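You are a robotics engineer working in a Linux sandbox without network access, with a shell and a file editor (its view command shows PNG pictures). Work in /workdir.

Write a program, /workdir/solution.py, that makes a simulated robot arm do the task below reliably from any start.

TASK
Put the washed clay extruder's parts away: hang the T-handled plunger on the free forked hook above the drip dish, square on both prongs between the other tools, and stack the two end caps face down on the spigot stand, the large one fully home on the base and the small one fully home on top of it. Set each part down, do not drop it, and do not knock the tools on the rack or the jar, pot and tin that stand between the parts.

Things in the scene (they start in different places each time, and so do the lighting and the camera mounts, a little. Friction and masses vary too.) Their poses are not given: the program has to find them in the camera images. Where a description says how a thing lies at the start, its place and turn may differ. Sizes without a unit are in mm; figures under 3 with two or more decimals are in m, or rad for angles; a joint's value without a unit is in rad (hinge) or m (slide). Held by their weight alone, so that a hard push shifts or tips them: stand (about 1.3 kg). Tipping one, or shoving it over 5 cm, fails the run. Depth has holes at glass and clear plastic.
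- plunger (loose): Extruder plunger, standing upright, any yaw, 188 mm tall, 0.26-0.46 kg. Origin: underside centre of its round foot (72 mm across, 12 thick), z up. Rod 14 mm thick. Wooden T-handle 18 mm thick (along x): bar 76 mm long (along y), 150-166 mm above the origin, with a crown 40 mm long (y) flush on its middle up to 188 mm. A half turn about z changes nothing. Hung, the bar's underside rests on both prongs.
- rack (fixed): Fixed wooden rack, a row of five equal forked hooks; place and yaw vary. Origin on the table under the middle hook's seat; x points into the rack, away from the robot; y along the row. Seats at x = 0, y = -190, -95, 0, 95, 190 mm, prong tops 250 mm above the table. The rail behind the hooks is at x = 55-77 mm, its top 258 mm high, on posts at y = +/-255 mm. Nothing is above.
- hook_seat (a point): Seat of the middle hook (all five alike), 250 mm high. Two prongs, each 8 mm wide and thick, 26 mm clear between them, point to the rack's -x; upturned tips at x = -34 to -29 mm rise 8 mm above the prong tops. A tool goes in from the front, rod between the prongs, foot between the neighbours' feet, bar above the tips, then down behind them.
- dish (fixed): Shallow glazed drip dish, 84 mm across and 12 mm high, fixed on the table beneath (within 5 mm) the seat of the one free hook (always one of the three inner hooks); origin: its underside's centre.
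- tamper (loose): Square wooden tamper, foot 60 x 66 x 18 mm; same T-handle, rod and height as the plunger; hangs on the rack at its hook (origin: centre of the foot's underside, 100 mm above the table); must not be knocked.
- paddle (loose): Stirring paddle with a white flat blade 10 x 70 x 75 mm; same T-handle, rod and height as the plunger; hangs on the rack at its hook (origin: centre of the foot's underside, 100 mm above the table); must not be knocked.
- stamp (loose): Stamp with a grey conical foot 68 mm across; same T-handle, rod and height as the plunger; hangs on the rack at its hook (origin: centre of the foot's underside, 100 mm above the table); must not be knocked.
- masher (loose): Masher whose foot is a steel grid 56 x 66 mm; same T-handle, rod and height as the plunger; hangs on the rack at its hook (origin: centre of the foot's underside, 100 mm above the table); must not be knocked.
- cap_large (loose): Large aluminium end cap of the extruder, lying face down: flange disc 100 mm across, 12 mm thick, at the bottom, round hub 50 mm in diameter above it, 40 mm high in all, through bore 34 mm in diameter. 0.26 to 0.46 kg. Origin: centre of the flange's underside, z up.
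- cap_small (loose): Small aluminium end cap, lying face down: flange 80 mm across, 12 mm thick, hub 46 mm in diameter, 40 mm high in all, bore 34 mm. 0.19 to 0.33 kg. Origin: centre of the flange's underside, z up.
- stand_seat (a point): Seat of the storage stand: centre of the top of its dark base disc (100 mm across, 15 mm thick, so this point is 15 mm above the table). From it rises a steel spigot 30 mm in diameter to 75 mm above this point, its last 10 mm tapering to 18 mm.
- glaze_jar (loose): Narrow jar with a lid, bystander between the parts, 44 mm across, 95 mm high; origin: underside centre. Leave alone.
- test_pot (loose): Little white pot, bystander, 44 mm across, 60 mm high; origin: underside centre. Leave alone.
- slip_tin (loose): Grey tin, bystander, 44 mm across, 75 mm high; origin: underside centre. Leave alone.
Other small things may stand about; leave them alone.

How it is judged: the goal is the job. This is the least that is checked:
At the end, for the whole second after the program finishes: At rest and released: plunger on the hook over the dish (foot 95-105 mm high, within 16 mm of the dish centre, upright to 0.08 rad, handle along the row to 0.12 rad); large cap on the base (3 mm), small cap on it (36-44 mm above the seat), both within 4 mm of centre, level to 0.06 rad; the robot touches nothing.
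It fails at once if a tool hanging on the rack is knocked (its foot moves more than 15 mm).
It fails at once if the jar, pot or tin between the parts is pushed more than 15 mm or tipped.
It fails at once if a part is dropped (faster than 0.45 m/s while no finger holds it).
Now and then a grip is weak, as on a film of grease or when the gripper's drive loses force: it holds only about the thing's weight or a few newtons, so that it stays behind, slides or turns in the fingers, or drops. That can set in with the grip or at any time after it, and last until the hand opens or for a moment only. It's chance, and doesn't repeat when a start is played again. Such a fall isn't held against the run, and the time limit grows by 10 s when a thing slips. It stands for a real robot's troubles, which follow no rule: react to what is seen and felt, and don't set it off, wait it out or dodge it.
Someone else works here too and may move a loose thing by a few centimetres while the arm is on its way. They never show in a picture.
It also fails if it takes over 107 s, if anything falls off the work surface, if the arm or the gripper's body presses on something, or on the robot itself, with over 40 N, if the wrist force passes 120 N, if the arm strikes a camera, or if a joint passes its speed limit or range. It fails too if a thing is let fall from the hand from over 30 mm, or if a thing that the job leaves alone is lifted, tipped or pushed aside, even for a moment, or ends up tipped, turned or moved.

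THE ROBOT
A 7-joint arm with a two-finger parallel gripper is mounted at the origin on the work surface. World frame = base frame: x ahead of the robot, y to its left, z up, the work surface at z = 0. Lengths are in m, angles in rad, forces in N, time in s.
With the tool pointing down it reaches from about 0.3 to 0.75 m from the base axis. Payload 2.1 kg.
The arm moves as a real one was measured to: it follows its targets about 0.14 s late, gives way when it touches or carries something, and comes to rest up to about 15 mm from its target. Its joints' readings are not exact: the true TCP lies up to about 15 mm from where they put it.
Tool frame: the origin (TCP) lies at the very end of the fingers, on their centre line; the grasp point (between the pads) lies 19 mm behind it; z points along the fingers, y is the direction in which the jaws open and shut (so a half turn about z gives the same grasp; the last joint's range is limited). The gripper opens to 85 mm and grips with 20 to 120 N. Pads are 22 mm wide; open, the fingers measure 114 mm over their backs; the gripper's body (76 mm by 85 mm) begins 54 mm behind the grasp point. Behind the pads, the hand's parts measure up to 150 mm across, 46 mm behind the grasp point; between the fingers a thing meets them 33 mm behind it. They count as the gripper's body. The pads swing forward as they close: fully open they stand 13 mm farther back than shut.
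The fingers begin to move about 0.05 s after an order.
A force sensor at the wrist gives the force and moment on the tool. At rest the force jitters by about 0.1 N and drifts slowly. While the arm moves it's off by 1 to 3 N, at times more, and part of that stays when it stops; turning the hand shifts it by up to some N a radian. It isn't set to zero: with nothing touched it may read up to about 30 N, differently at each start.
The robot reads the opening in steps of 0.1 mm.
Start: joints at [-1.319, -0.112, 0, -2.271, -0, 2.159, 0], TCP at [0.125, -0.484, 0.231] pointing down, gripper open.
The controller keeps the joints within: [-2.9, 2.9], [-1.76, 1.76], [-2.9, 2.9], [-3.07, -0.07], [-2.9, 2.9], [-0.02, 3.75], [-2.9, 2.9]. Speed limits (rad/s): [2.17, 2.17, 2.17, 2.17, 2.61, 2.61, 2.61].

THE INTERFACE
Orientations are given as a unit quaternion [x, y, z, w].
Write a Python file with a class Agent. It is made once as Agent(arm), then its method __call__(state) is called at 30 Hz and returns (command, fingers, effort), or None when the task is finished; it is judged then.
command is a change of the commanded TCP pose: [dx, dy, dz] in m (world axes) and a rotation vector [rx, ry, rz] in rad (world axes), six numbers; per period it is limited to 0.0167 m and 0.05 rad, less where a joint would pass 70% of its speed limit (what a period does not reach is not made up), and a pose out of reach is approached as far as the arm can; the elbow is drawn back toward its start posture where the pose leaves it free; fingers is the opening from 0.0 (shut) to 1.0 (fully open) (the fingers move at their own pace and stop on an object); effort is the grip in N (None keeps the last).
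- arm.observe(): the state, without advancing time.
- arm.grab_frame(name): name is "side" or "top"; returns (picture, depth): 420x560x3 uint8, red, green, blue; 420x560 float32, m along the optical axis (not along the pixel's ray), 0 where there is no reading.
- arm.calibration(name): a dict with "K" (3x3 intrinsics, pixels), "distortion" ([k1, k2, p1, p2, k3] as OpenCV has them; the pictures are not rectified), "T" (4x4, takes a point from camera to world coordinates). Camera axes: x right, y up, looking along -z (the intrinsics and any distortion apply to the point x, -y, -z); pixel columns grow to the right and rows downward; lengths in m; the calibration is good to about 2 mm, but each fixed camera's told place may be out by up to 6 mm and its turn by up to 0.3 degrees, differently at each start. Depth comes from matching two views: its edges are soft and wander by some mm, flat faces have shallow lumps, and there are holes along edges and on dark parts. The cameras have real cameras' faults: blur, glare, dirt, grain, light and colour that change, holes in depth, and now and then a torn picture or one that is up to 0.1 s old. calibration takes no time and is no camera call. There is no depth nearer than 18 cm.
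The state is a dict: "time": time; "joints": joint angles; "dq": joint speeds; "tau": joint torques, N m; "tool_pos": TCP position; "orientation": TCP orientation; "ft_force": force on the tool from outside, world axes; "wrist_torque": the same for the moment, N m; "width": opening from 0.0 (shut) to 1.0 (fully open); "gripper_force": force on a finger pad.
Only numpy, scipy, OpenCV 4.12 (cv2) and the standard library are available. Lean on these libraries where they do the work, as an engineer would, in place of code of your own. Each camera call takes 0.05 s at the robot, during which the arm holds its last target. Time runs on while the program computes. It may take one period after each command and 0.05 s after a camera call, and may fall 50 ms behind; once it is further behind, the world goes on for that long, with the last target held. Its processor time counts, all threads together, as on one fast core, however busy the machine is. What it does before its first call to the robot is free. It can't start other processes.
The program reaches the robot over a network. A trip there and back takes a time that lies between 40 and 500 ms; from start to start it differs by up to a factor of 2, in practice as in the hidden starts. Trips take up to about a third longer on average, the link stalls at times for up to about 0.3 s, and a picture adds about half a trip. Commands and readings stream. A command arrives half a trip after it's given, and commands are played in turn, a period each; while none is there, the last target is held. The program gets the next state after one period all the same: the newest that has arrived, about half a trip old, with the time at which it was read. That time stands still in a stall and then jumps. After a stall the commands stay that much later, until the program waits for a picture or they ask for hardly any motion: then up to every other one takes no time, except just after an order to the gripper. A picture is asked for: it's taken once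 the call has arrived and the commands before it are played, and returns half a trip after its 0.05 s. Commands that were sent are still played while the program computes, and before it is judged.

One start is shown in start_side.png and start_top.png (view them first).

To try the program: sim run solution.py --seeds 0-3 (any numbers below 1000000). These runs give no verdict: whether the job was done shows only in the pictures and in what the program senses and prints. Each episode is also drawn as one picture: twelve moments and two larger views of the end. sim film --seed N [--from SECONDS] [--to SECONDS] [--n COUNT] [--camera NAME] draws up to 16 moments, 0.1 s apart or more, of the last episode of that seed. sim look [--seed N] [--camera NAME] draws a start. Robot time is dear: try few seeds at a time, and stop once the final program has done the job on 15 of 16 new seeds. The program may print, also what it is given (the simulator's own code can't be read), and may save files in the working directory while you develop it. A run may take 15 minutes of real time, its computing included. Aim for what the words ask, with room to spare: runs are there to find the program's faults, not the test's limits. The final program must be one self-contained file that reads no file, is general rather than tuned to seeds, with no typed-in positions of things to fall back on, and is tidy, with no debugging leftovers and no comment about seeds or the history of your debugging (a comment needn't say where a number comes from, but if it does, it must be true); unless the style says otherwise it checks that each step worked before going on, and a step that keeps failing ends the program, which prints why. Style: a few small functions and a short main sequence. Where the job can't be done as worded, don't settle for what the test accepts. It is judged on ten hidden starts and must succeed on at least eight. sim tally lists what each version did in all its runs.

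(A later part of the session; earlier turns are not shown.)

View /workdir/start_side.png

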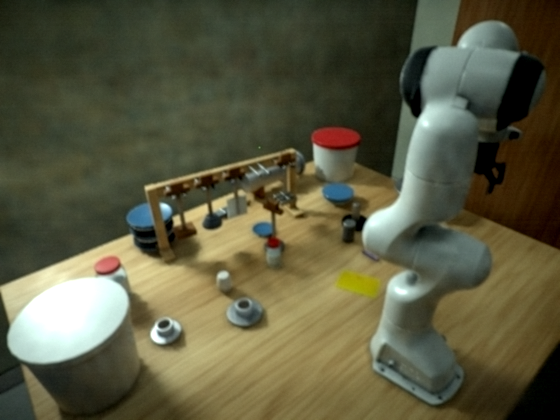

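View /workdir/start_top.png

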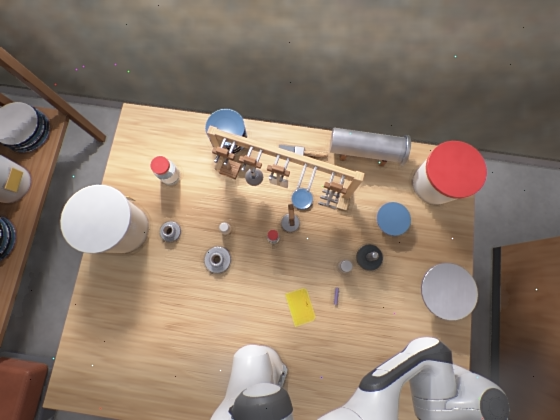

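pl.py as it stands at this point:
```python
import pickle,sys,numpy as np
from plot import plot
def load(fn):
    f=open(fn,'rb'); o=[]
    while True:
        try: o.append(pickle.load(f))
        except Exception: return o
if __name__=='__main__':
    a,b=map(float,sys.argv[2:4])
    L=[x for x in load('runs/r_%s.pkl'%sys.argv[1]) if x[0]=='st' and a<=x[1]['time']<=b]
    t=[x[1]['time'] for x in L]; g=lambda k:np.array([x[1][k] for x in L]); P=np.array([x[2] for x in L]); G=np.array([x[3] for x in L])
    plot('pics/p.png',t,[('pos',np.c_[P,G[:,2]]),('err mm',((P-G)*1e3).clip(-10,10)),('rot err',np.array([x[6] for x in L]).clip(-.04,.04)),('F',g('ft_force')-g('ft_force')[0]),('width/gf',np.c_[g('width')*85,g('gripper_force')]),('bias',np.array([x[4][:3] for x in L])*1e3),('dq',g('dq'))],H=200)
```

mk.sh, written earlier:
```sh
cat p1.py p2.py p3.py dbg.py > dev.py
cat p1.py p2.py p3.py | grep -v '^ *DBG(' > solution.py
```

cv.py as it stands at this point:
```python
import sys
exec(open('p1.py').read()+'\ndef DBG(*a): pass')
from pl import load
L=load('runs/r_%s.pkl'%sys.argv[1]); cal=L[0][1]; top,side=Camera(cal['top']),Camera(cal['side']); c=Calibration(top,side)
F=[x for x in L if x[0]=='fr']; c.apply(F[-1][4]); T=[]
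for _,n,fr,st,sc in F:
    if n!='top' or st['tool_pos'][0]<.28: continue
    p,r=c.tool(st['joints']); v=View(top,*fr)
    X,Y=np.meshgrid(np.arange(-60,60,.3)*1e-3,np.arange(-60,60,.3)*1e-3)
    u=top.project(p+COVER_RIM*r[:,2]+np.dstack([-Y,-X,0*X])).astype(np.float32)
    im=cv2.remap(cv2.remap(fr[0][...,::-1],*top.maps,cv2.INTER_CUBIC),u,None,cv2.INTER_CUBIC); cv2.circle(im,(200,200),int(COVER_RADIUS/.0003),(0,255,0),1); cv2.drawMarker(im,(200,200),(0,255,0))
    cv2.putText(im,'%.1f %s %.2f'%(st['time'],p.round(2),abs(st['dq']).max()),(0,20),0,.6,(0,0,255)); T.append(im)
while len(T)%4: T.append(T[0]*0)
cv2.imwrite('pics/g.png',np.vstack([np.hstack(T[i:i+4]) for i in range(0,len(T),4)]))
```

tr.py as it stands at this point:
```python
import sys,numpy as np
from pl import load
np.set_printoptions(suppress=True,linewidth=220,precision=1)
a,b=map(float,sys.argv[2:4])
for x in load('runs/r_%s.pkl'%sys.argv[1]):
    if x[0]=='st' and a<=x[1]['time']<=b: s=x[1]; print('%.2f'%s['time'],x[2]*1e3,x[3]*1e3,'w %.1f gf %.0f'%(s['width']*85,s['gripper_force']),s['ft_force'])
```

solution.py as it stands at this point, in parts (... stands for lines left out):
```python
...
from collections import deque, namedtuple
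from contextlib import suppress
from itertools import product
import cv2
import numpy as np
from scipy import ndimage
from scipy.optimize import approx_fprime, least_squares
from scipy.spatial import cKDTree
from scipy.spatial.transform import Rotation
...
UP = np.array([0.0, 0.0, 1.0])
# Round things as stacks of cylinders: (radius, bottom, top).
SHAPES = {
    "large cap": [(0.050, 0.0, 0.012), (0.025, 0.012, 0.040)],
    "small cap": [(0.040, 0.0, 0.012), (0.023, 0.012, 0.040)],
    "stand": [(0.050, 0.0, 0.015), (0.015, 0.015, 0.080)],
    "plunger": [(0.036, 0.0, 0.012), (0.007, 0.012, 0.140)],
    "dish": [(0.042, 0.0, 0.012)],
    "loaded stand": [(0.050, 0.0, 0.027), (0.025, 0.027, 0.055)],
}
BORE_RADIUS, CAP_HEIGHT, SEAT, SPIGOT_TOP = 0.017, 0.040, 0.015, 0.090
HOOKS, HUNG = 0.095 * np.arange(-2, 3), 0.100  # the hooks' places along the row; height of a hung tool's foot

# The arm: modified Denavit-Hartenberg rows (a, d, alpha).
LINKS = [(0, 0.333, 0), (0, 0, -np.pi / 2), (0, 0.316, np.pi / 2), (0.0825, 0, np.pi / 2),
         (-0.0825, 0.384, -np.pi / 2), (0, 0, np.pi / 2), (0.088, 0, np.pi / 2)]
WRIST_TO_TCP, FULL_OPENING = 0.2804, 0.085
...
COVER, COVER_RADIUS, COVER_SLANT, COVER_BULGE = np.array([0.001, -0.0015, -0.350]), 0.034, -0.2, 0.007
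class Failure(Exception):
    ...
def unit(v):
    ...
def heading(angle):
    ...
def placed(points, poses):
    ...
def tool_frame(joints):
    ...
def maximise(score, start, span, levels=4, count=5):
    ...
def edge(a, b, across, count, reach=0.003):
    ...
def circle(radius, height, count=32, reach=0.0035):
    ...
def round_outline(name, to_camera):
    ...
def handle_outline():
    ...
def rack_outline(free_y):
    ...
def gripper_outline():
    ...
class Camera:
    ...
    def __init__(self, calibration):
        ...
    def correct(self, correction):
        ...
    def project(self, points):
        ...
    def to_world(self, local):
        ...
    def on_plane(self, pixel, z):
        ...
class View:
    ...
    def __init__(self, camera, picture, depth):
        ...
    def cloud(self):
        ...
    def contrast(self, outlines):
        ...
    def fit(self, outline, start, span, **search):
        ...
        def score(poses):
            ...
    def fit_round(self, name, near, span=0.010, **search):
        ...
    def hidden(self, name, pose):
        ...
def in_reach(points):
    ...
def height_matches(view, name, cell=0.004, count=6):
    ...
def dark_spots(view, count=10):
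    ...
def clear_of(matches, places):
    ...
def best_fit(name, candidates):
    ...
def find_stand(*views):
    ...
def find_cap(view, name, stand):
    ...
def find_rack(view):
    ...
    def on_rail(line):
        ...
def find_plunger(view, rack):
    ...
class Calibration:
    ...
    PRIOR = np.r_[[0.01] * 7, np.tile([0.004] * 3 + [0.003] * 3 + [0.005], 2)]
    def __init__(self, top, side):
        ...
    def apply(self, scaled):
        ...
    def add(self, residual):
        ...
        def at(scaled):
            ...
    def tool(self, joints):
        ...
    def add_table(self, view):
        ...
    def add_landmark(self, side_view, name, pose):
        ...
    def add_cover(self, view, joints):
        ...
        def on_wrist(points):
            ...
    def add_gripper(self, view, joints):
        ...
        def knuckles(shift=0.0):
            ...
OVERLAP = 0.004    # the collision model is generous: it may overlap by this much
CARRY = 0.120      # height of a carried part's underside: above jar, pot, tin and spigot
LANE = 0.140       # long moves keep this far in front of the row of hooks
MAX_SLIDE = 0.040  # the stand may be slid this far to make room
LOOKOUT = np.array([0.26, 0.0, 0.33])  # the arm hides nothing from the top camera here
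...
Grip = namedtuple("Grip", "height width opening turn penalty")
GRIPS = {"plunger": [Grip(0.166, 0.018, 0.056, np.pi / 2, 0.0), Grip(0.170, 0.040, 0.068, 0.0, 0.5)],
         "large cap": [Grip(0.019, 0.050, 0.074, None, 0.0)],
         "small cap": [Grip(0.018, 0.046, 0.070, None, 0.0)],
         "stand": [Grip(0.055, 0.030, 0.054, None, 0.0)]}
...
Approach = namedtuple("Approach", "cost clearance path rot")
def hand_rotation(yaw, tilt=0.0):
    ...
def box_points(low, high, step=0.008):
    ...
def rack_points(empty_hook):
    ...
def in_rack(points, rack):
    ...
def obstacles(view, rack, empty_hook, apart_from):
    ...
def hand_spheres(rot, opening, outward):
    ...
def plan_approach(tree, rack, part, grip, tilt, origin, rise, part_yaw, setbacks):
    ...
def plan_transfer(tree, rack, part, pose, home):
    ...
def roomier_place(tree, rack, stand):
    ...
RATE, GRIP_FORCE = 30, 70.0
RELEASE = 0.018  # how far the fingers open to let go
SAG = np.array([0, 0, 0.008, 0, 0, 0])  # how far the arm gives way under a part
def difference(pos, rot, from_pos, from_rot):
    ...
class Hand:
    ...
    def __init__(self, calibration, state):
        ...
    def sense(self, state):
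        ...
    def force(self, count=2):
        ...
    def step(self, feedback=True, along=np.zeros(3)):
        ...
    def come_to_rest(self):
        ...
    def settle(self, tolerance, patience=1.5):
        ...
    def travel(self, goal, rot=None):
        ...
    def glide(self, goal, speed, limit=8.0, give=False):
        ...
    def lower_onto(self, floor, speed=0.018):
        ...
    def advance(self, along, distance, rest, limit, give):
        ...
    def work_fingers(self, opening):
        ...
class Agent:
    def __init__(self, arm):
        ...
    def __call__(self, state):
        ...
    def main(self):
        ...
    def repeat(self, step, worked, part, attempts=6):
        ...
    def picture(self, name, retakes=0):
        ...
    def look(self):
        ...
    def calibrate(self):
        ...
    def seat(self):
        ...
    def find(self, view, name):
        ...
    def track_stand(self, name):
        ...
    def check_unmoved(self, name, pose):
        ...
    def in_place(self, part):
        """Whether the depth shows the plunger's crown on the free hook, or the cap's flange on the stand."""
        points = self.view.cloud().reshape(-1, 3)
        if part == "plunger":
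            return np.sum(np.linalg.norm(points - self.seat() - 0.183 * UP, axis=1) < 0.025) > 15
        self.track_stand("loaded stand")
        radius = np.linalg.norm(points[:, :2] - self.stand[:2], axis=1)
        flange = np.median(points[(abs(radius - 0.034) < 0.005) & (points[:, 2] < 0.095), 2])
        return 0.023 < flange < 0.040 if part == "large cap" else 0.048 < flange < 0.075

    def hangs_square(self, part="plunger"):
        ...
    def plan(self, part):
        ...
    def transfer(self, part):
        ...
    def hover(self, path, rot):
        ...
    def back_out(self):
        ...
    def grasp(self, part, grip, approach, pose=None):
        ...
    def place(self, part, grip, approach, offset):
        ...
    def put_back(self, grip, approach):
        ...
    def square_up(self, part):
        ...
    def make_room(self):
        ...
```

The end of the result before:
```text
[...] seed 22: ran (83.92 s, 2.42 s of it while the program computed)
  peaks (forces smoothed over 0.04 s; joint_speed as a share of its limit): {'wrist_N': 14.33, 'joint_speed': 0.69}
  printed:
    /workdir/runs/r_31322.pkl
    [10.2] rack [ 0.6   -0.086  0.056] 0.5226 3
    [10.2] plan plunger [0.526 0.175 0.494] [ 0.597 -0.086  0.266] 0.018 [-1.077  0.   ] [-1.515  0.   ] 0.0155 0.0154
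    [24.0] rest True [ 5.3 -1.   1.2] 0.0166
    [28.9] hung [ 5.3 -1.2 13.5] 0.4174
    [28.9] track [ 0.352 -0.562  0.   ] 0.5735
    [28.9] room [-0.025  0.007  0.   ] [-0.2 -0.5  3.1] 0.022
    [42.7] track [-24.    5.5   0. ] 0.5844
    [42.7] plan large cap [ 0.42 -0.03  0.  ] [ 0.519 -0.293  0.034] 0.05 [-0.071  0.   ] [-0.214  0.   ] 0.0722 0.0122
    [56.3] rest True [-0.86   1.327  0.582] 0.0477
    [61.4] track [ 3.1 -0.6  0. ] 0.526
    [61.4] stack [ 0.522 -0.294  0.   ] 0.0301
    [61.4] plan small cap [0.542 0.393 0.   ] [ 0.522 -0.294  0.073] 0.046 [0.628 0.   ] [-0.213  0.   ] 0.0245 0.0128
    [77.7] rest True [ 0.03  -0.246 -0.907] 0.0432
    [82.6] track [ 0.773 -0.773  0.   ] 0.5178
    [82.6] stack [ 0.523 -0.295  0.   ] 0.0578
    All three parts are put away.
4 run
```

```bash
cd /workdir; cat > t5.py <<'E'
import glob
exec(open('p1.py').read()+'\ndef DBG(*a): pass')
from pl import load
np.set_printoptions(suppress=True,linewidth=220,precision=1)
res={}
for id in (8334,8337,8338,8342,12841,13297,13513,13641,1170,1169,26163,26161,31317,31323,31320,23101,17344):
    L=[x for x in load('runs/r_%s.pkl'%id) if x[0]!='st']; top=Camera(L[0][1]['top']); c=Calibration(top,Camera(L[0][1]['side']))
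    F=[x for x in L[1:] if x[1]=='top' and x[3]['tool_pos'][0]<.33 and x[3]['tool_pos'][2]>.3]; c.apply(F[-1][4])
    v0=View(top,*L[1][2]); s=find_stand(v0); v=View(top,*F[-2][2]); to=top.pos-s; u=-unit(to[:2])
    for name,(b,t,extra) in {'now':(0,.027,0),'b12':(.012,.027,0),'b20':(.02,.027,0),'b12+hub':(.012,.027,.025),'b15+bore':(.015,.027,.017),'b20+hub':(.02,.027,.025)}.items():
        o=circle(.05,lambda r:np.where(r@to>0,b,t),48)
        if extra: o=np.concatenate([o,circle(extra,.055,16)])
        d=(v.fit(o,s,(.06,.06,0),count=31)[0]-s)[:2]*1e3; res.setdefault(name,[]).append([d@u,d@[-u[1],u[0]]])
for k,v in res.items(): print(k,np.mean(v,0),np.std(v,0),np.array(v)[:,0])
E
OMP_NUM_THREADS=1 python3 t5.py
```

```text
now [ 1.8 -0.4] [1.9 1.4] [ 1.2 -1.4  3.7 -0.3  2.4  3.3  1.9  2.5 -1.2 -0.7  3.1  4.1  2.9 -0.9  4.1  2.6  3.3]
b12 [ 1.3 -0.4] [1.9 1.3] [ 0.6 -2.8  2.6 -0.7  3.3  2.8 -0.3  1.7 -2.7  1.1  2.5  3.2  1.9  1.4  3.3  1.5  2.8]
b20 [ 0.7 -0.7] [1.5 1.2] [-0.1 -0.9  2.5 -1.7  1.9  2.3 -1.6  1.3 -1.2 -0.6  1.9  2.   1.6 -0.3  2.3  0.7  2.4]
b12+hub [ 1.  -0.4] [1.9 1.3] [-0.9 -3.5  3.  -1.5  2.4  2.8 -0.9  2.3 -0.2 -0.5  1.7  2.8  2.   0.6  2.6  1.4  3.3]
b15+bore [ 0.7 -0.5] [1.9 1.4] [-0.8 -2.8  2.8 -1.5  1.5  2.7 -1.1  1.5 -2.6 -0.3  1.8  3.2  1.7  0.1  3.1  0.5  1.8]
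b20+hub [ 0.4 -0.5] [1.7 1.2] [-0.8 -3.5  2.6 -1.7  1.6  2.1 -1.6  1.6 -1.1 -1.   1.3  1.9  1.3 -0.3  1.8  0.1  2.8]
```

```bash
cd /workdir; sed -i 's/"loaded stand": \[(0.050, 0.0, 0.027), (0.025, 0.027, 0.055)\],/"loaded stand": [(0.050, 0.015, 0.027), (0.025, 0.027, 0.055)],  # the large cap on the stand/' p1.py; sed -i 's/return 0.023 < flange/return 0.0215 < flange/' p3.py; sh mk.sh; sed -n 1,660p solution.py | head -c 29000
```

```bash
cd /workdir; sed -n '/^# -* motion/,/^class Agent/p' solution.py
```

```text
"""Hang the plunger on the free hook and stack both end caps on the spigot stand.

Units are m, rad, N and s. The top camera finds the things; both cameras watch the hand to
calibrate the arm against them; the wrist force guards every approach and confirms every step.
"""
from collections import deque, namedtuple
from contextlib import suppress
from itertools import product

import cv2
import numpy as np
from scipy import ndimage
from scipy.optimize import approx_fprime, least_squares
from scipy.spatial import cKDTree
from scipy.spatial.transform import Rotation

cv2.setNumThreads(1)
UP = np.array([0.0, 0.0, 1.0])

# Round things as stacks of cylinders: (radius, bottom, top).
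SHAPES = {
    "large cap": [(0.050, 0.0, 0.012), (0.025, 0.012, 0.040)],
    "small cap": [(0.040, 0.0, 0.012), (0.023, 0.012, 0.040)],
    "stand": [(0.050, 0.0, 0.015), (0.015, 0.015, 0.080)],
    "plunger": [(0.036, 0.0, 0.012), (0.007, 0.012, 0.140)],
    "dish": [(0.042, 0.0, 0.012)],
    "loaded stand": [(0.050, 0.015, 0.027), (0.025, 0.027, 0.055)],  # the large cap on the stand
}
BORE_RADIUS, CAP_HEIGHT, SEAT, SPIGOT_TOP = 0.017, 0.040, 0.015, 0.090
HOOKS, HUNG = 0.095 * np.arange(-2, 3), 0.100  # the hooks' places along the row; height of a hung tool's foot

# The arm: modified Denavit-Hartenberg rows (a, d, alpha).
LINKS = [(0, 0.333, 0), (0, 0, -np.pi / 2), (0, 0.316, np.pi / 2), (0.0825, 0, np.pi / 2),
         (-0.0825, 0.384, -np.pi / 2), (0, 0, np.pi / 2), (0.088, 0, np.pi / 2)]
WRIST_TO_TCP, FULL_OPENING = 0.2804, 0.085
# The dark disc on top of the wrist, in the tool frame with the last joint at zero.
COVER, COVER_RADIUS, COVER_SLANT, COVER_BULGE = np.array([0.001, -0.0015, -0.350]), 0.034, -0.2, 0.007


class Failure(Exception):
    """A step did not work."""


# ---------------------------------------------------------------- geometry

def unit(v):
    return v / np.linalg.norm(v, axis=-1, keepdims=True)


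def heading(angle):
    return np.stack([np.cos(angle), np.sin(angle), np.zeros_like(angle)], -1)


def placed(points, poses):
    """Model points (N, 3) at each of the table poses (M, 3: x, y, yaw), as (M, N, 3)."""
    poses = np.atleast_2d(poses)
    turn = Rotation.from_rotvec(poses[:, 2:] * UP).as_matrix()
    return points @ turn.transpose(0, 2, 1) + (poses * (1 - UP))[:, None]


def tool_frame(joints):
    """Position and rotation matrix of the TCP."""
    pos, rot = np.zeros(3), np.eye(3)
    for (a, d, alpha), q in zip(LINKS, joints):
        rot = rot @ cv2.Rodrigues(np.array([alpha, 0.0, 0.0]))[0]
        pos = pos + rot @ (a, 0, d)
        rot = rot @ cv2.Rodrigues(q * UP)[0]
    return pos + WRIST_TO_TCP * rot[:, 2], rot


def maximise(score, start, span, levels=4, count=5):
    """Coarse-to-fine grid search within start +/- span. Returns the best point and its score."""
    best, span = np.array(start, float), np.array(span, float)
    for _ in range(levels):
        grid = best + np.array(list(product(*[np.linspace(-s, s, count if s else 1) for s in span])))
        scores = score(grid)
        best, span, count = grid[scores.argmax()], span * 1.5 / (count - 1), 5
    return best, scores.max()


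# ---------------------------------------------------------------- outlines
# An outline is an array (N, 2, 3): pairs of points just either side of an edge.

def edge(a, b, across, count, reach=0.003):
    return np.linspace(a, b, count)[:, None] + np.outer([-reach, reach], across)


def circle(radius, height, count=32, reach=0.0035):
    rays = heading(np.linspace(0, 2 * np.pi, count, endpoint=False))
    z = np.broadcast_to(height(rays) if callable(height) else height, count)
    return rays[:, None] * np.array([[radius - reach], [radius + reach]]) + np.outer(z, UP)[:, None]


def round_outline(name, to_camera):
    """A round thing's outline: its base disc shows the lower rim on the side facing the camera."""
    radius, bottom, top = SHAPES[name][0]
    parts = [circle(radius, lambda rays: np.where(rays @ to_camera > 0, bottom, top), 48)]
    if "cap" in name:
        parts.append(circle(BORE_RADIUS, CAP_HEIGHT, 16))
    across = unit(np.cross(UP, to_camera))
    for radius, bottom, top in SHAPES[name][1:] if unit(to_camera)[2] < 0.8 else []:
        parts += [edge(s * radius * across + (bottom + 0.008) * UP, s * radius * across + (top - 0.004) * UP,
                       across, min(int((top - bottom) / 0.006), 12)) for s in (-1, 1)]
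    return np.concatenate(parts)


def handle_outline():
    parts = []
    for s in (-1, 1):
        parts += [edge((s * 0.009, -0.018, 0.188), (s * 0.009, 0.018, 0.188), (1, 0, 0), 8),
                  edge((-0.006, s * 0.020, 0.188), (0.006, s * 0.020, 0.188), (0, 1, 0), 2),
                  edge((-0.006, s * 0.038, 0.162), (0.006, s * 0.038, 0.162), (0, 1, 0), 3)]
        parts += [edge((s * 0.009, t * 0.024, z), (s * 0.009, t * 0.036, z), (1, 0, 0), 3)
                  for t in (-1, 1) for z in (0.166, 0.150)]
    return np.concatenate(parts)


def rack_outline(free_y):
    parts = [edge((x, -0.24, 0.258), (x, 0.24, 0.258), (1, 0, 0), 24) for x in (0.055, 0.077)]
    for y, side in product(HOOKS, (-0.017, 0.017)):
        start, count = (-0.025, 10) if y == free_y else (0.030, 3)
        parts += [edge((start, y + side + s, 0.246), (0.048, y + side + s, 0.246), (0, 1, 0), count)
                  for s in (-0.004, 0.004)]
    return np.concatenate(parts)


def gripper_outline():
    """The open gripper in the tool frame, seen along the tool's x axis from a little above."""
    parts = []
    for s in (-1, 1):
        lines = [((0, 0.0365, -0.159), (0, 0.0365, -0.127), (0, 1, 0), 8),             # body
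                 ((0, 0.0665, -0.097), (0, 0.0720, -0.061), (0, 1, 0), 10),            # outer link
                 ((0, 0.0440, -0.039), (0, 0.0440, -0.023), (0, 1, 0), 6),             # pad
                 ((0, 0.0540, -0.039), (0, 0.0520, -0.023), (0, 1, 0), 6),             # finger's back
                 ((-0.012, 0.060, -0.058), (-0.012, 0.069, -0.058), (0, 0, 1), 4),     # knuckle
                 ((-0.020, 0.002, -0.081), (-0.020, 0.022, -0.081), (0, 0, 1), 6)]     # palm
        parts += [edge(*line) * (1, s, 1) for line in lines]
    return np.concatenate(parts)


# ---------------------------------------------------------------- cameras

class Camera:
    """A fixed camera. Its correction is a shift (3), a turn (3) and a depth scale (1)."""

    def __init__(self, calibration):
        self.K, self.distortion, self.told = (calibration[k] for k in ("K", "distortion", "T"))
        pixels = np.float32(np.dstack(np.meshgrid(range(560), range(420)))).reshape(-1, 1, 2)
        rays = cv2.convertPointsToHomogeneous(cv2.undistortPoints(pixels, self.K, self.distortion))
        self.rays = rays.reshape(420, 560, 3)
        self.maps = cv2.initUndistortRectifyMap(self.K, self.distortion, None, self.K, (560, 420), cv2.CV_32FC1)
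        self.correct(np.zeros(7))

    def correct(self, correction):
        self.pos = self.told[:3, 3] + correction[:3]
        self.rot = cv2.Rodrigues(correction[3:6])[0] @ self.told[:3, :3] * (1, -1, -1)
        self.scale = 1 + correction[6]

    def project(self, points):
        """Where world points lie in the undistorted picture."""
        matrix = self.K @ self.rot.T @ np.c_[np.eye(3), -self.pos]
        return cv2.perspectiveTransform(points.reshape(-1, 1, 3), matrix).reshape(*points.shape[:-1], 2)

    def to_world(self, local):
        return self.pos + self.scale * local @ self.rot.T

    def on_plane(self, pixel, z):
        ray = self.rot @ np.linalg.solve(self.K, (*pixel, 1))
        return self.pos + ray * (z - self.pos[2]) / ray[2]


class View:
    """One picture with its depth."""

    def __init__(self, camera, picture, depth):
        self.camera = camera
        picture = cv2.remap(np.float32(picture) / 255, *camera.maps, cv2.INTER_CUBIC)
        picture = cv2.GaussianBlur(picture, (0, 0), 0.5)
        self.colour = cv2.cvtColor(picture, cv2.COLOR_RGB2Lab) * np.float32([0.6, 1, 1])
        self.local = camera.rays * np.where(depth > 0, depth, np.float32("nan"))[..., None]

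    def cloud(self):
        return self.camera.to_world(self.local)

    def contrast(self, outlines):
        """How well each outline (M, N, 2, 3) lies on edges in the picture, from 0 to 1."""
        pixels = self.camera.project(outlines).astype(np.float32)
        inner, outer = (cv2.remap(self.colour, pixels[:, :, k].copy(), None, cv2.INTER_CUBIC) for k in (0, 1))
        step = np.linalg.norm(outer - inner, axis=-1)
        return (step / (step + 12)).mean(axis=1)

    def fit(self, outline, start, span, **search):
        """The table pose (x, y, yaw) near start at which the outline fits best, and its score."""
        def score(poses):
            return self.contrast(placed(outline.reshape(-1, 3), poses).reshape(len(poses), -1, 2, 3))
        return maximise(score, start, span, **search)

    def fit_round(self, name, near, span=0.010, **search):
        outline = round_outline(name, self.camera.pos - (*near[:2], 0))
        return self.fit(outline, (*near[:2], 0), (span, span, 0), **search)

    def hidden(self, name, pose):
        """The share of a round thing's rim that lies behind something much nearer to the camera."""
        camera = self.camera
        rim = (placed(circle(SHAPES[name][0][0], 0.01)[:, 1], pose)[0] - camera.pos) @ camera.rot
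        pixels = cv2.projectPoints(rim, np.zeros(3), np.zeros(3), camera.K, camera.distortion)[0][:, 0]
        depth = ndimage.map_coordinates(self.local[..., 2], pixels.T[::-1], order=0)
        return np.mean(depth < rim[:, 2] - 0.06)


# ---------------------------------------------------------------- finding things

def in_reach(points):
    distance = np.hypot(points[..., 0], points[..., 1])
    return (points[..., 0] > 0.2) & (distance > 0.28) & (distance < 0.80)


def height_matches(view, name, cell=0.004, count=6):
    """The places where the measured heights look most like a cap: (x, y, relative misfit)."""
    points = view.cloud().reshape(-1, 3)
    points = points[in_reach(points) & (abs(points[:, 2] - 0.035) < 0.06)]
    xs, ys = np.arange(0.15, 0.85, cell), np.arange(-0.8, 0.8, cell)
    sums = [np.histogram2d(points[:, 0], points[:, 1], (xs, ys), weights=points[:, 2] ** k)[0] for k in range(3)]
    r = np.hypot(*np.mgrid[-16:17, -16:17]) * cell
    model = np.max([(r < radius) * top for radius, _, top in SHAPES[name]], axis=0)
    model[r < BORE_RADIUS] = 0.008
    model, window = ndimage.gaussian_filter(model, 1.2), 1.0 * (r < SHAPES[name][0][0] + 0.012)
    expected = cv2.filter2D(sums[0], -1, model ** 2)
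    squares = expected + cv2.filter2D(sums[1], -1, -2 * model) + cv2.filter2D(sums[2], -1, window)
    misfit = np.sqrt((squares + 0.1 * np.sum(model ** 2)) / (expected + 0.1 * np.sum(model ** 2)))
    i, j = np.nonzero((misfit == ndimage.minimum_filter(misfit, 15)) & (misfit < 0.72))
    found = np.c_[xs[i] + cell / 2, ys[j] + cell / 2, misfit[i, j]]
    return found[np.argsort(found[:, 2])[:count]]


def dark_spots(view, count=10):
    """The places on the table that are darkest against their surroundings: (x, y, brightness)."""
    light = view.colour[..., 0]
    shade = cv2.blur(light, (19, 19)) / (cv2.blur(light, (61, 61)) + 1)
    rows, cols = np.nonzero((shade == ndimage.minimum_filter(shade, 21)) & (shade < 0.9))
    found = np.array([view.camera.on_plane((u, v), SEAT) * (1 - UP) + shade[v, u] * UP for v, u in zip(rows, cols)])
    found = found[in_reach(found) & ~(view.cloud()[rows, cols, 2] > 0.3)]
    return found[np.argsort(found[:, 2])[:count]]


def clear_of(matches, places):
    return matches[[all(np.linalg.norm((match - place)[:2]) > 0.04 for place in places) for match in matches]]


def best_fit(name, candidates):
    """The pose of the (view, match) candidate that agrees best with both its outline and its match."""
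    fits = [(*view.fit_round(name, match, 0.016, count=9), match[2]) for view, match in candidates]
    fits = [(score - 0.7 * misfit, pose) for pose, score, misfit in fits if score > 0.25]
    if not fits:
        raise Failure(f"cannot see the {name}")
    return max(fits, key=lambda fit: fit[0])[1]


def find_stand(*views):
    """Pose of the bare stand: a dark disc that does not have a cap's heights."""
    caps = [match for view in views for match in height_matches(view, "large cap") if match[2] < 0.6]
    return best_fit("stand", [(view, match) for view in views for match in clear_of(dark_spots(view), caps)])


def find_cap(view, name, stand):
    return best_fit(name, [(view, match) for match in clear_of(height_matches(view, name), [stand])])


def find_rack(view):
    """Pose of the rack, the y of its free hook in the rack's frame, and the score of the fit."""
    points = view.cloud().reshape(-1, 3)
    points = points[(points[:, 0] > 0.4) & (abs(points[:, 1]) < 0.5) & (abs(points[:, 2] - 0.27) < 0.035)]
    rail = points[abs(points[:, 2] - 0.256) < 0.010]
    if len(rail) < 200:
        raise Failure("cannot see the rack")

    def on_rail(line):
        return abs(rail @ heading(line[0]) - line[1]) < 0.012
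    lines = product(np.arange(-0.6, 0.6, 0.02), np.arange(0.4, 0.9, 0.008))
    rail = rail[on_rail(max(lines, key=lambda line: on_rail(line).sum()))]
    dx, dy, x, y = cv2.fitLine(np.float32(rail[:, :2]), cv2.DIST_L2, 0, 0.01, 0.01).ravel()
    yaw = np.arctan(-dx / dy)
    along, centre = heading(yaw + np.pi / 2), np.array([x, y, 0])
    centre += along * np.percentile((rail - centre) @ along, [1, 99]).mean()
    pose = centre - 0.066 * heading(yaw) + yaw * UP
    crowns = placed(np.c_[0 * HOOKS, HOOKS, 0 * HOOKS + 0.28][1:4], pose)[0]
    free_y = HOOKS[1 + cKDTree(points).query_ball_point(crowns, 0.025, return_length=True).argmin()]
    pose, score = view.fit(rack_outline(free_y), pose, (0.004, 0.010, 0.012))
    return pose, free_y, score


def find_plunger(view, rack):
    """Pose of the plunger standing on the table."""
    cloud = view.cloud()
    high = in_reach(cloud) & (abs(cloud[..., 2] - 0.175) < 0.025)
    labels, count = ndimage.label(ndimage.binary_dilation(high))
    fits = []
    for blob in (cloud[high & (labels == k + 1)] for k in range(count)):
        centre = blob.mean(axis=0)
        x, y, _ = Rotation.from_rotvec(-rack[2] * UP).apply(centre - rack)
        if not 25 < len(blob) < 350 or (x > -0.045 and abs(y) < 0.29):
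            continue
        foot, foot_score = view.fit_round("plunger", centre, 0.016, count=9)
        yaw = view.fit(handle_outline(), foot, (0, 0, np.pi / 2), count=31, levels=3)[0][2]
        pose, score = view.fit(handle_outline(), foot + yaw * UP, (0.002, 0.002, 0.06), levels=3)
        if score + foot_score > 0.42:
            fits.append((score + foot_score, (pose + foot + pose[2] * UP) / 2))
    if not fits:
        raise Failure("cannot see the plunger standing upright")
    return max(fits, key=lambda fit: fit[0])[1]


# ---------------------------------------------------------------- calibration

class Calibration:
    """Estimates the joints' offsets and the cameras' corrections from all that has been seen."""

    # Standard deviations of the 7 offsets and of each camera's correction.
    PRIOR = np.r_[[0.01] * 7, np.tile([0.004] * 3 + [0.003] * 3 + [0.005], 2)]

    def __init__(self, top, side):
        self.top, self.side = top, side
        self.matrix, self.target = np.eye(len(self.PRIOR)), np.zeros(len(self.PRIOR))
        self.apply(self.target)

    def apply(self, scaled):
        self.scaled, values = scaled, scaled * self.PRIOR
        self.offsets = values[:7]
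        self.top.correct(values[7:14])
        self.side.correct(values[14:])

    def add(self, residual):
        """Linearise one more residual (in standard deviations) and solve again, robust to outliers."""
        def at(scaled):
            self.apply(scaled)
            return residual()
        start = self.scaled
        slope = approx_fprime(start, at, 0.01)
        self.matrix, self.target = np.vstack([self.matrix, slope]), np.r_[self.target, slope @ start - at(start)]
        self.apply(least_squares(lambda x: self.matrix @ x - self.target, start, lambda x: self.matrix.copy(),
                                 loss="huber", f_scale=1.5, ftol=1e-4).x)

    def tool(self, joints):
        return tool_frame(joints + self.offsets)

    def add_table(self, view):
        """The table is at z = 0."""
        cloud = view.cloud()
        table = in_reach(cloud) & (abs(cloud[..., 1]) < 0.45) & (abs(cloud[..., 2]) < 0.025)
        table &= abs(cloud[..., 2] - np.median(cloud[table][:, 2])) < 0.008
        quarter = 2 * (cloud[..., 0] > 0.45) + (cloud[..., 1] > 0)
        patches = np.array([view.local[table & (quarter == k)].mean(axis=0) for k in range(4)])
        self.add(lambda: view.camera.to_world(patches)[:, 2] / 0.001)

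    def add_landmark(self, side_view, name, pose):
        """Tie the cameras together with a round thing that the top camera found at pose."""
        seen, score = side_view.fit_round(name, pose, 0.016, count=9)
        if score > 0.3 and side_view.hidden(name, pose) < 0.1:
            above, aside = (c.project(np.r_[p[:2], 0.006]) for c, p in ((self.top, pose), (self.side, seen)))
            self.add(lambda: (self.side.project(self.top.on_plane(above, 0.006)) - aside) / (0.35, 0.9))

    def add_cover(self, view, joints):
        """The dark cover on the wrist, as the top camera sees it. Returns whether it was seen."""
        def on_wrist(points):
            pos, rot = self.tool(joints * (np.arange(7) < 6))
            return pos + points @ rot.T
        rim = circle(COVER_RADIUS, 0.0, 48, 0.0018) @ Rotation.from_euler("y", COVER_SLANT).as_matrix().T
        shift, score = view.fit(on_wrist(COVER + rim), (0, 0, 0), (0.020, 0.020, 0), count=17)
        pixel, crest = self.top.project(on_wrist(COVER) + shift), COVER - COVER_BULGE * UP
        face = view.local[np.linalg.norm((view.cloud() - on_wrist(crest) - shift) * (1, 1, 0.5), axis=-1) < 0.020]
        if score < 0.3 or len(face) < 30:
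            return False
        depth = np.median(face[:, 2])
        self.add(lambda: np.r_[
            (self.top.project(on_wrist(COVER)) - pixel) / 0.3,
            ((on_wrist(crest) - self.top.pos) @ self.top.rot[:, 2] - depth * self.top.scale) / 0.0015])
        return True

    def add_gripper(self, view, joints):
        """The open gripper, held square to the side camera."""
        def knuckles(shift=0.0):
            pos, rot = self.tool(joints)
            return pos + rot @ (shift - 0.06 * UP)
        pos, rot = self.tool(joints)
        outline = gripper_outline()
        shift, score = maximise(lambda shifts: view.contrast(pos + (outline + shifts[:, None, None]) @ rot.T),
                                (0, 0, 0), (0, 0.018, 0.018), count=15)
        if score > 0.3:
            pixel = self.side.project(knuckles(shift))
            self.add(lambda: (self.side.project(knuckles()) - pixel) / (0.3, 0.7))


# ---------------------------------------------------------------- planning

OVERLAP = 0.004    # the collision model is generous: it may overlap by this much
CARRY = 0.120      # height of a carried part's underside: above jar, pot, tin and spigot
LANE = 0.140       # long moves keep this far in front of the row of hooks
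MAX_SLIDE = 0.040  # the stand may be slid this far to make room
LOOKOUT = np.array([0.26, 0.0, 0.33])  # the arm hides nothing from the top camera here

# height: of the TCP above the part's origin; width: of what is gripped; opening: on the way in;
# turn: of the hand against the part (None: any); penalty: for a second choice.
# The plunger's crown is gripped across its thickness, or end to end where the rack is in the way.
Grip = namedtuple("Grip", "height width opening turn penalty")
GRIPS = {"plunger": [Grip(0.166, 0.018, 0.056, np.pi / 2, 0.0), Grip(0.170, 0.040, 0.068, 0.0, 0.5)],
         "large cap": [Grip(0.019, 0.050, 0.074, None, 0.0)],
         "small cap": [Grip(0.018, 0.046, 0.070, None, 0.0)],
         "stand": [Grip(0.055, 0.030, 0.054, None, 0.0)]}
# path: the TCP's way in (lane, hover, above, goal); rot: the hand's rotation all along it.
Approach = namedtuple("Approach", "cost clearance path rot")


def hand_rotation(yaw, tilt=0.0):
    """Fingers down, turned by yaw and tilted about the jaws' axis."""
    return Rotation.from_euler("ZYX", (yaw, tilt, np.pi))


def box_points(low, high, step=0.008):
    return np.array(list(product(*[np.linspace(a, b, int((b - a) / step) + 2) for a, b in zip(low, high)])))


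def rack_points(empty_hook):
    """The rack and its tools in the rack's frame. Every tool is given both a foot and a blade."""
    boxes = [((0.055, -0.266, 0.236), (0.077, 0.266, 0.258))]
    boxes += [((0.055, y - 0.011, 0.0), (0.077, y + 0.011, 0.258)) for y in (-0.255, 0.255)]
    for y in HOOKS:
        boxes += [((-0.034, y + s - 0.004, 0.242), (0.055, y + s + 0.004, 0.254)) for s in (-0.017, 0.017)]
        if y != empty_hook:
            boxes += [((-dx, y - dy, bottom), (dx, y + dy, top)) for dx, dy, bottom, top in
                      ((0.009, 0.038, 0.250, 0.266), (0.009, 0.020, 0.266, 0.288), (0.007, 0.007, 0.175, 0.250),
                       (0.007, 0.035, 0.118, 0.175), (0.031, 0.033, 0.100, 0.118))]
    return np.vstack([box_points(*box) for box in boxes])


def in_rack(points, rack):
    """World points in the rack's frame."""
    return Rotation.from_rotvec(-rack[2] * UP).apply(points - rack * (1 - UP))


def obstacles(view, rack, empty_hook, apart_from):
    """All that stands on the table, apart from the things at the given (pose, radius), and the rack."""
    points = view.cloud().reshape(-1, 3)
    points = points[in_reach(points) & (abs(points[:, 2] - 0.125) < 0.1)]
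    x, y, z = in_rack(points, rack).T
    keep = ~((x > -0.05) & (abs(y) < 0.29) & (z > 0.05 + 0.05 * (x < -0.03)))
    for pose, radius in apart_from:
        keep &= np.linalg.norm(points[:, :2] - pose[:2], axis=1) > radius
    points = points[keep]
    points = points[cKDTree(points).query_ball_point(points, 0.008, return_length=True) > 3]
    columns = [points * (1, 1, share) for share in (1, 0.75, 0.5, 0.25)]
    return cKDTree(np.vstack(columns + [placed(rack_points(empty_hook), rack)[0]]))


def hand_spheres(rot, opening, outward):
    """The hand and the wrist as spheres (x, y, z, radius) about the TCP, and the wrist's centre."""
    jaw = opening / 2
    spheres = [(0, 0, -z, 0.043 + 0.003 * (z > 0.2)) for z in np.arange(0.095, 0.33, 0.028)]
    spheres += [(x, y, -0.205, 0.022) for x, y in ((0.064, 0.036), (0.036, 0.064))]
    for s in (-1, 1):
        spheres += [(x, s * (jaw + 0.007), -z, 0.008) for x in (-0.005, 0.005) for z in (0.010, 0.026)]
        spheres += [(0, s * (jaw + 0.016), -0.050, 0.016), (0, s * (jaw / 2 + 0.035), -0.072, 0.017),
                    (0, s * 0.051, -0.095, 0.017)]
    spheres = np.array(spheres)
    spheres[:, :3] = rot.apply(spheres[:, :3])
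    axis, forearm = rot.apply(UP), unit(outward - 0.8 * UP)
    hinge = unit(np.cross(forearm, axis))
    wrist = -WRIST_TO_TCP * axis + 0.088 * np.cross(hinge, axis)
    return np.vstack([spheres] + [np.r_[wrist + k * hinge, 0.052] for k in (-0.01, 0.02, 0.055, 0.09)]), wrist


def plan_approach(tree, rack, part, grip, tilt, origin, rise, part_yaw, setbacks):
    """The clearest way to bring the hand, and the part in it, to the part's origin at a place.

    The last rise metres are vertical; before them the path may keep back from the rack by a setback.
    """
    bearing, away = np.arctan2(origin[1], origin[0]), -heading(rack[2])
    yaws = (bearing + np.linspace(-2.4, 2.4, 17) if grip.turn is None
            else part_yaw + grip.turn + np.pi * np.arange(-3, 3))
    goal = origin + grip.height * UP
    rim = (SHAPES[part][0][0] - 0.006) * heading(np.linspace(0, 2 * np.pi, 16, endpoint=False))
    rim = np.c_[rim + (0.006 - grip.height) * UP, np.full(16, 0.006)][:0 if part == "stand" else None]
    options = []
    for yaw in yaws[abs(yaws - bearing) < 2.45]:
        rot = hand_rotation(yaw, tilt)
        spheres, wrist = hand_spheres(rot, grip.opening, heading(bearing))
        spheres = np.vstack([spheres, rim])
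        for setback in setbacks:
            hover = goal + setback * away + max(rise, CARRY - origin[2]) * UP
            lane = hover + max(0, in_rack(hover, rack)[0] + LANE) * away
            path = np.array([lane, hover, goal + rise * UP, goal])
            stops = np.linspace(path[:-1], path[1:], 4)[1:].reshape(-1, 1, 3)
            gaps = tree.query(stops + spheres[:, :3], distance_upper_bound=0.08)[0].min(axis=0) - spheres[:, 3]
            cost = np.exp(-np.minimum(gaps, 0.03) / 0.006).sum() + 0.08 * abs(yaw - bearing) + 5 * setback
            folded = np.linalg.norm(path + wrist - LINKS[0][1] * UP, axis=1).min() < 0.23  # the elbow's limit
            cost += 20 * folded
            options.append(Approach(cost, gaps.min(), path, rot))
    return min(options, key=lambda option: option.cost)


def plan_transfer(tree, rack, part, pose, home):
    """The grip and the approaches for picking the part at pose and setting it down at home."""
    rise, setbacks = (0.04, [0.07]) if part == "plunger" else (SPIGOT_TOP + 0.010 - home[2], [0.0, 0.04])
    plans = []
    for lean in (0.0, 0.17, 0.34, 0.5):
        for grip, tilt in product(GRIPS[part], {-lean, lean}):
            pick = plan_approach(tree, rack, part, grip, tilt, pose * (1 - UP), 0.03, pose[2], [0.0, 0.04])
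            place = plan_approach(tree, rack, part, grip, tilt, home, rise, rack[2], setbacks)
            plans.append((pick.cost + place.cost + grip.penalty + 4 * lean ** 2, grip, pick, place))
        _, grip, pick, place = min(plans, key=lambda plan: plan[0])
        if min(pick.clearance, place.clearance + 0.01 * (part == "plunger")) > 0.012:
            break
    return grip, pick, place


def roomier_place(tree, rack, stand):
    """The nearest place, within MAX_SLIDE of stand, where a cap passes over the spigot clear of the tools."""
    shifts = np.array([length * heading(rack[2] + np.pi + angle)
                       for length in np.linspace(0.015, MAX_SLIDE, 6) for angle in np.linspace(-1.2, 1.2, 9)])
    overhead, beside = (tree.query(stand + shifts + z * UP)[0] - 0.05 for z in (0.105, 0.03))
    room = np.minimum(np.minimum(overhead, beside - 0.015), 0.012)
    return stand + shifts[room.argmax()]


# ---------------------------------------------------------------- motion
# Motions are generators that yield one command per period.

RATE, GRIP_FORCE = 30, 70.0
RELEASE = 0.018  # how far the fingers open to let go
SAG = np.array([0, 0, 0.008, 0, 0, 0])  # how far the arm gives way under a part


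def difference(pos, rot, from_pos, from_rot):
    return np.r_[pos - from_pos, (rot * from_rot.inv()).as_rotvec()]


class Hand:
    """Moves the calibrated TCP along a reference. PI feedback makes up for joint friction and sag."""

    def __init__(self, calibration, state):
        self.calibration, self.forces = calibration, deque(maxlen=6)
        self.opening, self.holding, self.time = FULL_OPENING, None, None
        self.bias, self.error = np.zeros(6), np.zeros(6)
        self.sense(state)
        self.goal, self.goal_rot = self.pos, self.rot
        self.sent = state["tool_pos"], Rotation.from_quat(state["orientation"])

    def sense(self, state):
        self.fresh, self.time = state["time"] != self.time, state["time"]
        self.pos, matrix = self.calibration.tool(state["joints"])
        self.rot = Rotation.from_matrix(matrix)
        self.misreading = difference(state["tool_pos"], Rotation.from_quat(state["orientation"]), self.pos, self.rot)
        self.joints, self.width = state["joints"], state["width"] * FULL_OPENING
        self.still = abs(state["dq"][[1, 3, 5, 6]]).max() < 0.04
        self.forces.append(state["ft_force"])

    def force(self, count=2):
        return np.mean(list(self.forces)[-count:], axis=0)

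    def step(self, feedback=True, along=np.zeros(3)):
        """One period. Feedback ignores the direction of travel, in which the arm simply lags."""
        if self.holding and self.width < self.holding - 0.006:
            self.opening, self.holding = self.holding + RELEASE, None
            raise Failure("the part slipped out of the fingers")
        if not feedback:
            self.error, self.bias = 0.9 * self.error, 0.97 * self.bias + 0.03 * SAG * bool(self.holding)
        elif self.fresh:
            error = difference(self.goal, self.goal_rot, self.pos, self.rot)
            error[:3] -= along * (along @ error[:3])
            self.error = np.clip(error, -0.04, 0.04)
            self.bias += 1.6 * self.error / RATE
        shift = self.misreading + self.bias + 0.5 * self.error
        command = difference(self.goal + shift[:3], Rotation.from_rotvec(shift[3:]) * self.goal_rot, *self.sent)
        command /= max(1, np.linalg.norm(command[:3]) / 0.016, np.linalg.norm(command[3:])
```

```text
# ---------------------------------------------------------------- motion
# Motions are generators that yield one command per period.

RATE, GRIP_FORCE = 30, 70.0
RELEASE = 0.018  # how far the fingers open to let go
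SAG = np.array([0, 0, 0.008, 0, 0, 0])  # how far the arm gives way under a part


def difference(pos, rot, from_pos, from_rot):
    return np.r_[pos - from_pos, (rot * from_rot.inv()).as_rotvec()]


class Hand:
    """Moves the calibrated TCP along a reference. PI feedback makes up for joint friction and sag."""

    def __init__(self, calibration, state):
        self.calibration, self.forces = calibration, deque(maxlen=6)
        self.opening, self.holding, self.time = FULL_OPENING, None, None
        self.bias, self.error = np.zeros(6), np.zeros(6)
        self.sense(state)
        self.goal, self.goal_rot = self.pos, self.rot
        self.sent = state["tool_pos"], Rotation.from_quat(state["orientation"])

    def sense(self, state):
        self.fresh, self.time = state["time"] != self.time, state["time"]
        self.pos, matrix = self.calibration.tool(state["joints"])
        self.rot = Rotation.from_matrix(matrix)
        self.misreading = difference(state["tool_pos"], Rotation.from_quat(state["orientation"]), self.pos, self.rot)
        self.joints, self.width = state["joints"], state["width"] * FULL_OPENING
        self.still = abs(state["dq"][[1, 3, 5, 6]]).max() < 0.04
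        self.forces.append(state["ft_force"])

    def force(self, count=2):
        return np.mean(list(self.forces)[-count:], axis=0)

    def step(self, feedback=True, along=np.zeros(3)):
        """One period. Feedback ignores the direction of travel, in which the arm simply lags."""
        if self.holding and self.width < self.holding - 0.006:
            self.opening, self.holding = self.holding + RELEASE, None
            raise Failure("the part slipped out of the fingers")
        if not feedback:
            self.error, self.bias = 0.9 * self.error, 0.97 * self.bias + 0.03 * SAG * bool(self.holding)
        elif self.fresh:
            error = difference(self.goal, self.goal_rot, self.pos, self.rot)
            error[:3] -= along * (along @ error[:3])
            self.error = np.clip(error, -0.04, 0.04)
            self.bias += 1.6 * self.error / RATE
        shift = self.misreading + self.bias + 0.5 * self.error
        command = difference(self.goal + shift[:3], Rotation.from_rotvec(shift[3:]) * self.goal_rot, *self.sent)
        command /= max(1, np.linalg.norm(command[:3]) / 0.016, np.linalg.norm(command[3:]) / 0.049)
        self.sent = self.sent[0] + command[:3], Rotation.from_rotvec(command[3:]) * self.sent[1]
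        yield command

    def come_to_rest(self):
        for tick in range(RATE):
            if tick > 8 and self.still:
                return
            yield from self.step(feedback=False)

    def settle(self, tolerance, patience=1.5):
        """Wait until the hand is within tolerance across the table; height counts half."""
        for _ in range(round(patience * RATE)):
            yield from self.step()
            if np.linalg.norm(self.error * (1, 1, 0.5, 0.1, 0.1, 0.1)) < tolerance:
                return

    def travel(self, goal, rot=None):
        """A quick move through free space. The hand turns the way that its last joint can."""
        start, rot = self.goal, rot or self.goal_rot
        angles = np.array([r.as_euler("ZYX") for r in (self.goal_rot, rot)])[:, :2]
        bearings = np.arctan2(*np.array([start, goal]).T[1::-1])
        angles[:, 0] = bearings + (angles[:, 0] - bearings + np.pi) % (2 * np.pi) - np.pi
        (turn, tilt), swing = angles[1] - angles[0], bearings[1] - bearings[0]
        seconds = max(np.linalg.norm(goal - start) / 0.26, abs(swing) / 0.6, abs(turn) / 0.92,
                      abs(turn - swing) / 1.05, abs(tilt) / 0.5)
        if seconds < 0.01:
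            return
        for share in 0.5 - 0.5 * np.cos(np.linspace(0, np.pi, int(max(seconds, 0.5) * RATE))):
            self.goal = start + share * (goal - start)
            self.goal_rot = hand_rotation(*(angles[0] + share * (angles[1] - angles[0])))
            yield from self.step(feedback=False)

    def glide(self, goal, speed, limit=8.0, give=False):
        """A straight, accurate move. Stops and returns False if it meets more than limit newtons.

        With give, the line moves aside where it is pushed, as it is by a taper.
        """
        length = np.linalg.norm(goal - self.goal)
        if length < 0.002:
            return True
        along, rest = unit(goal - self.goal), self.force(6)
        steps = np.diff(0.5 - 0.5 * np.cos(np.linspace(0, np.pi, int(max(length / speed, 0.5) * RATE))))
        for share in np.r_[steps, np.zeros(10)]:
            if not (yield from self.advance(along, share * length, rest, limit, give)):
                return False
        return True

    def lower_onto(self, floor, speed=0.018):
        """Go down until the part rests on something, but not below floor. True if it rests."""
        rest = self.force(6)
        while self.pos[2] > floor and self.goal[2] > floor - 0.03:
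            if not (yield from self.advance(-UP, speed / RATE, rest, 5.0, True)):
                return True
        return self.force(6)[2] - rest[2] > 1.2

    def advance(self, along, distance, rest, limit, give):
        """One guarded period of a straight move. On contact it takes the load off and returns False."""
        push = self.force() - rest
        sideways = push - along * (along @ push)
        size = np.linalg.norm(sideways)
        if -push @ along > limit or size > (25 if give else limit):
            self.goal = self.goal + along * (along @ (self.pos - self.goal - self.bias[:3]))
            return False
        if give and size > 2.0:
            self.goal = self.goal + 0.0009 * sideways * (1 - 2.0 / size) / RATE
        self.goal = self.goal + distance * along
        yield from self.step(along=along)
        return True

    def work_fingers(self, opening):
        """Open or shut the fingers and wait until they have stopped."""
        self.opening, self.holding = opening, None
        start, widths = self.time, deque(maxlen=4)
        while self.time < start + 0.55 or len(widths) < 4 or np.ptp(widths) > 0.0003:
            yield from self.step(feedback=False)
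            if self.fresh:
                widths.append(self.width)


# ---------------------------------------------------------------- the task

class Agent:
```

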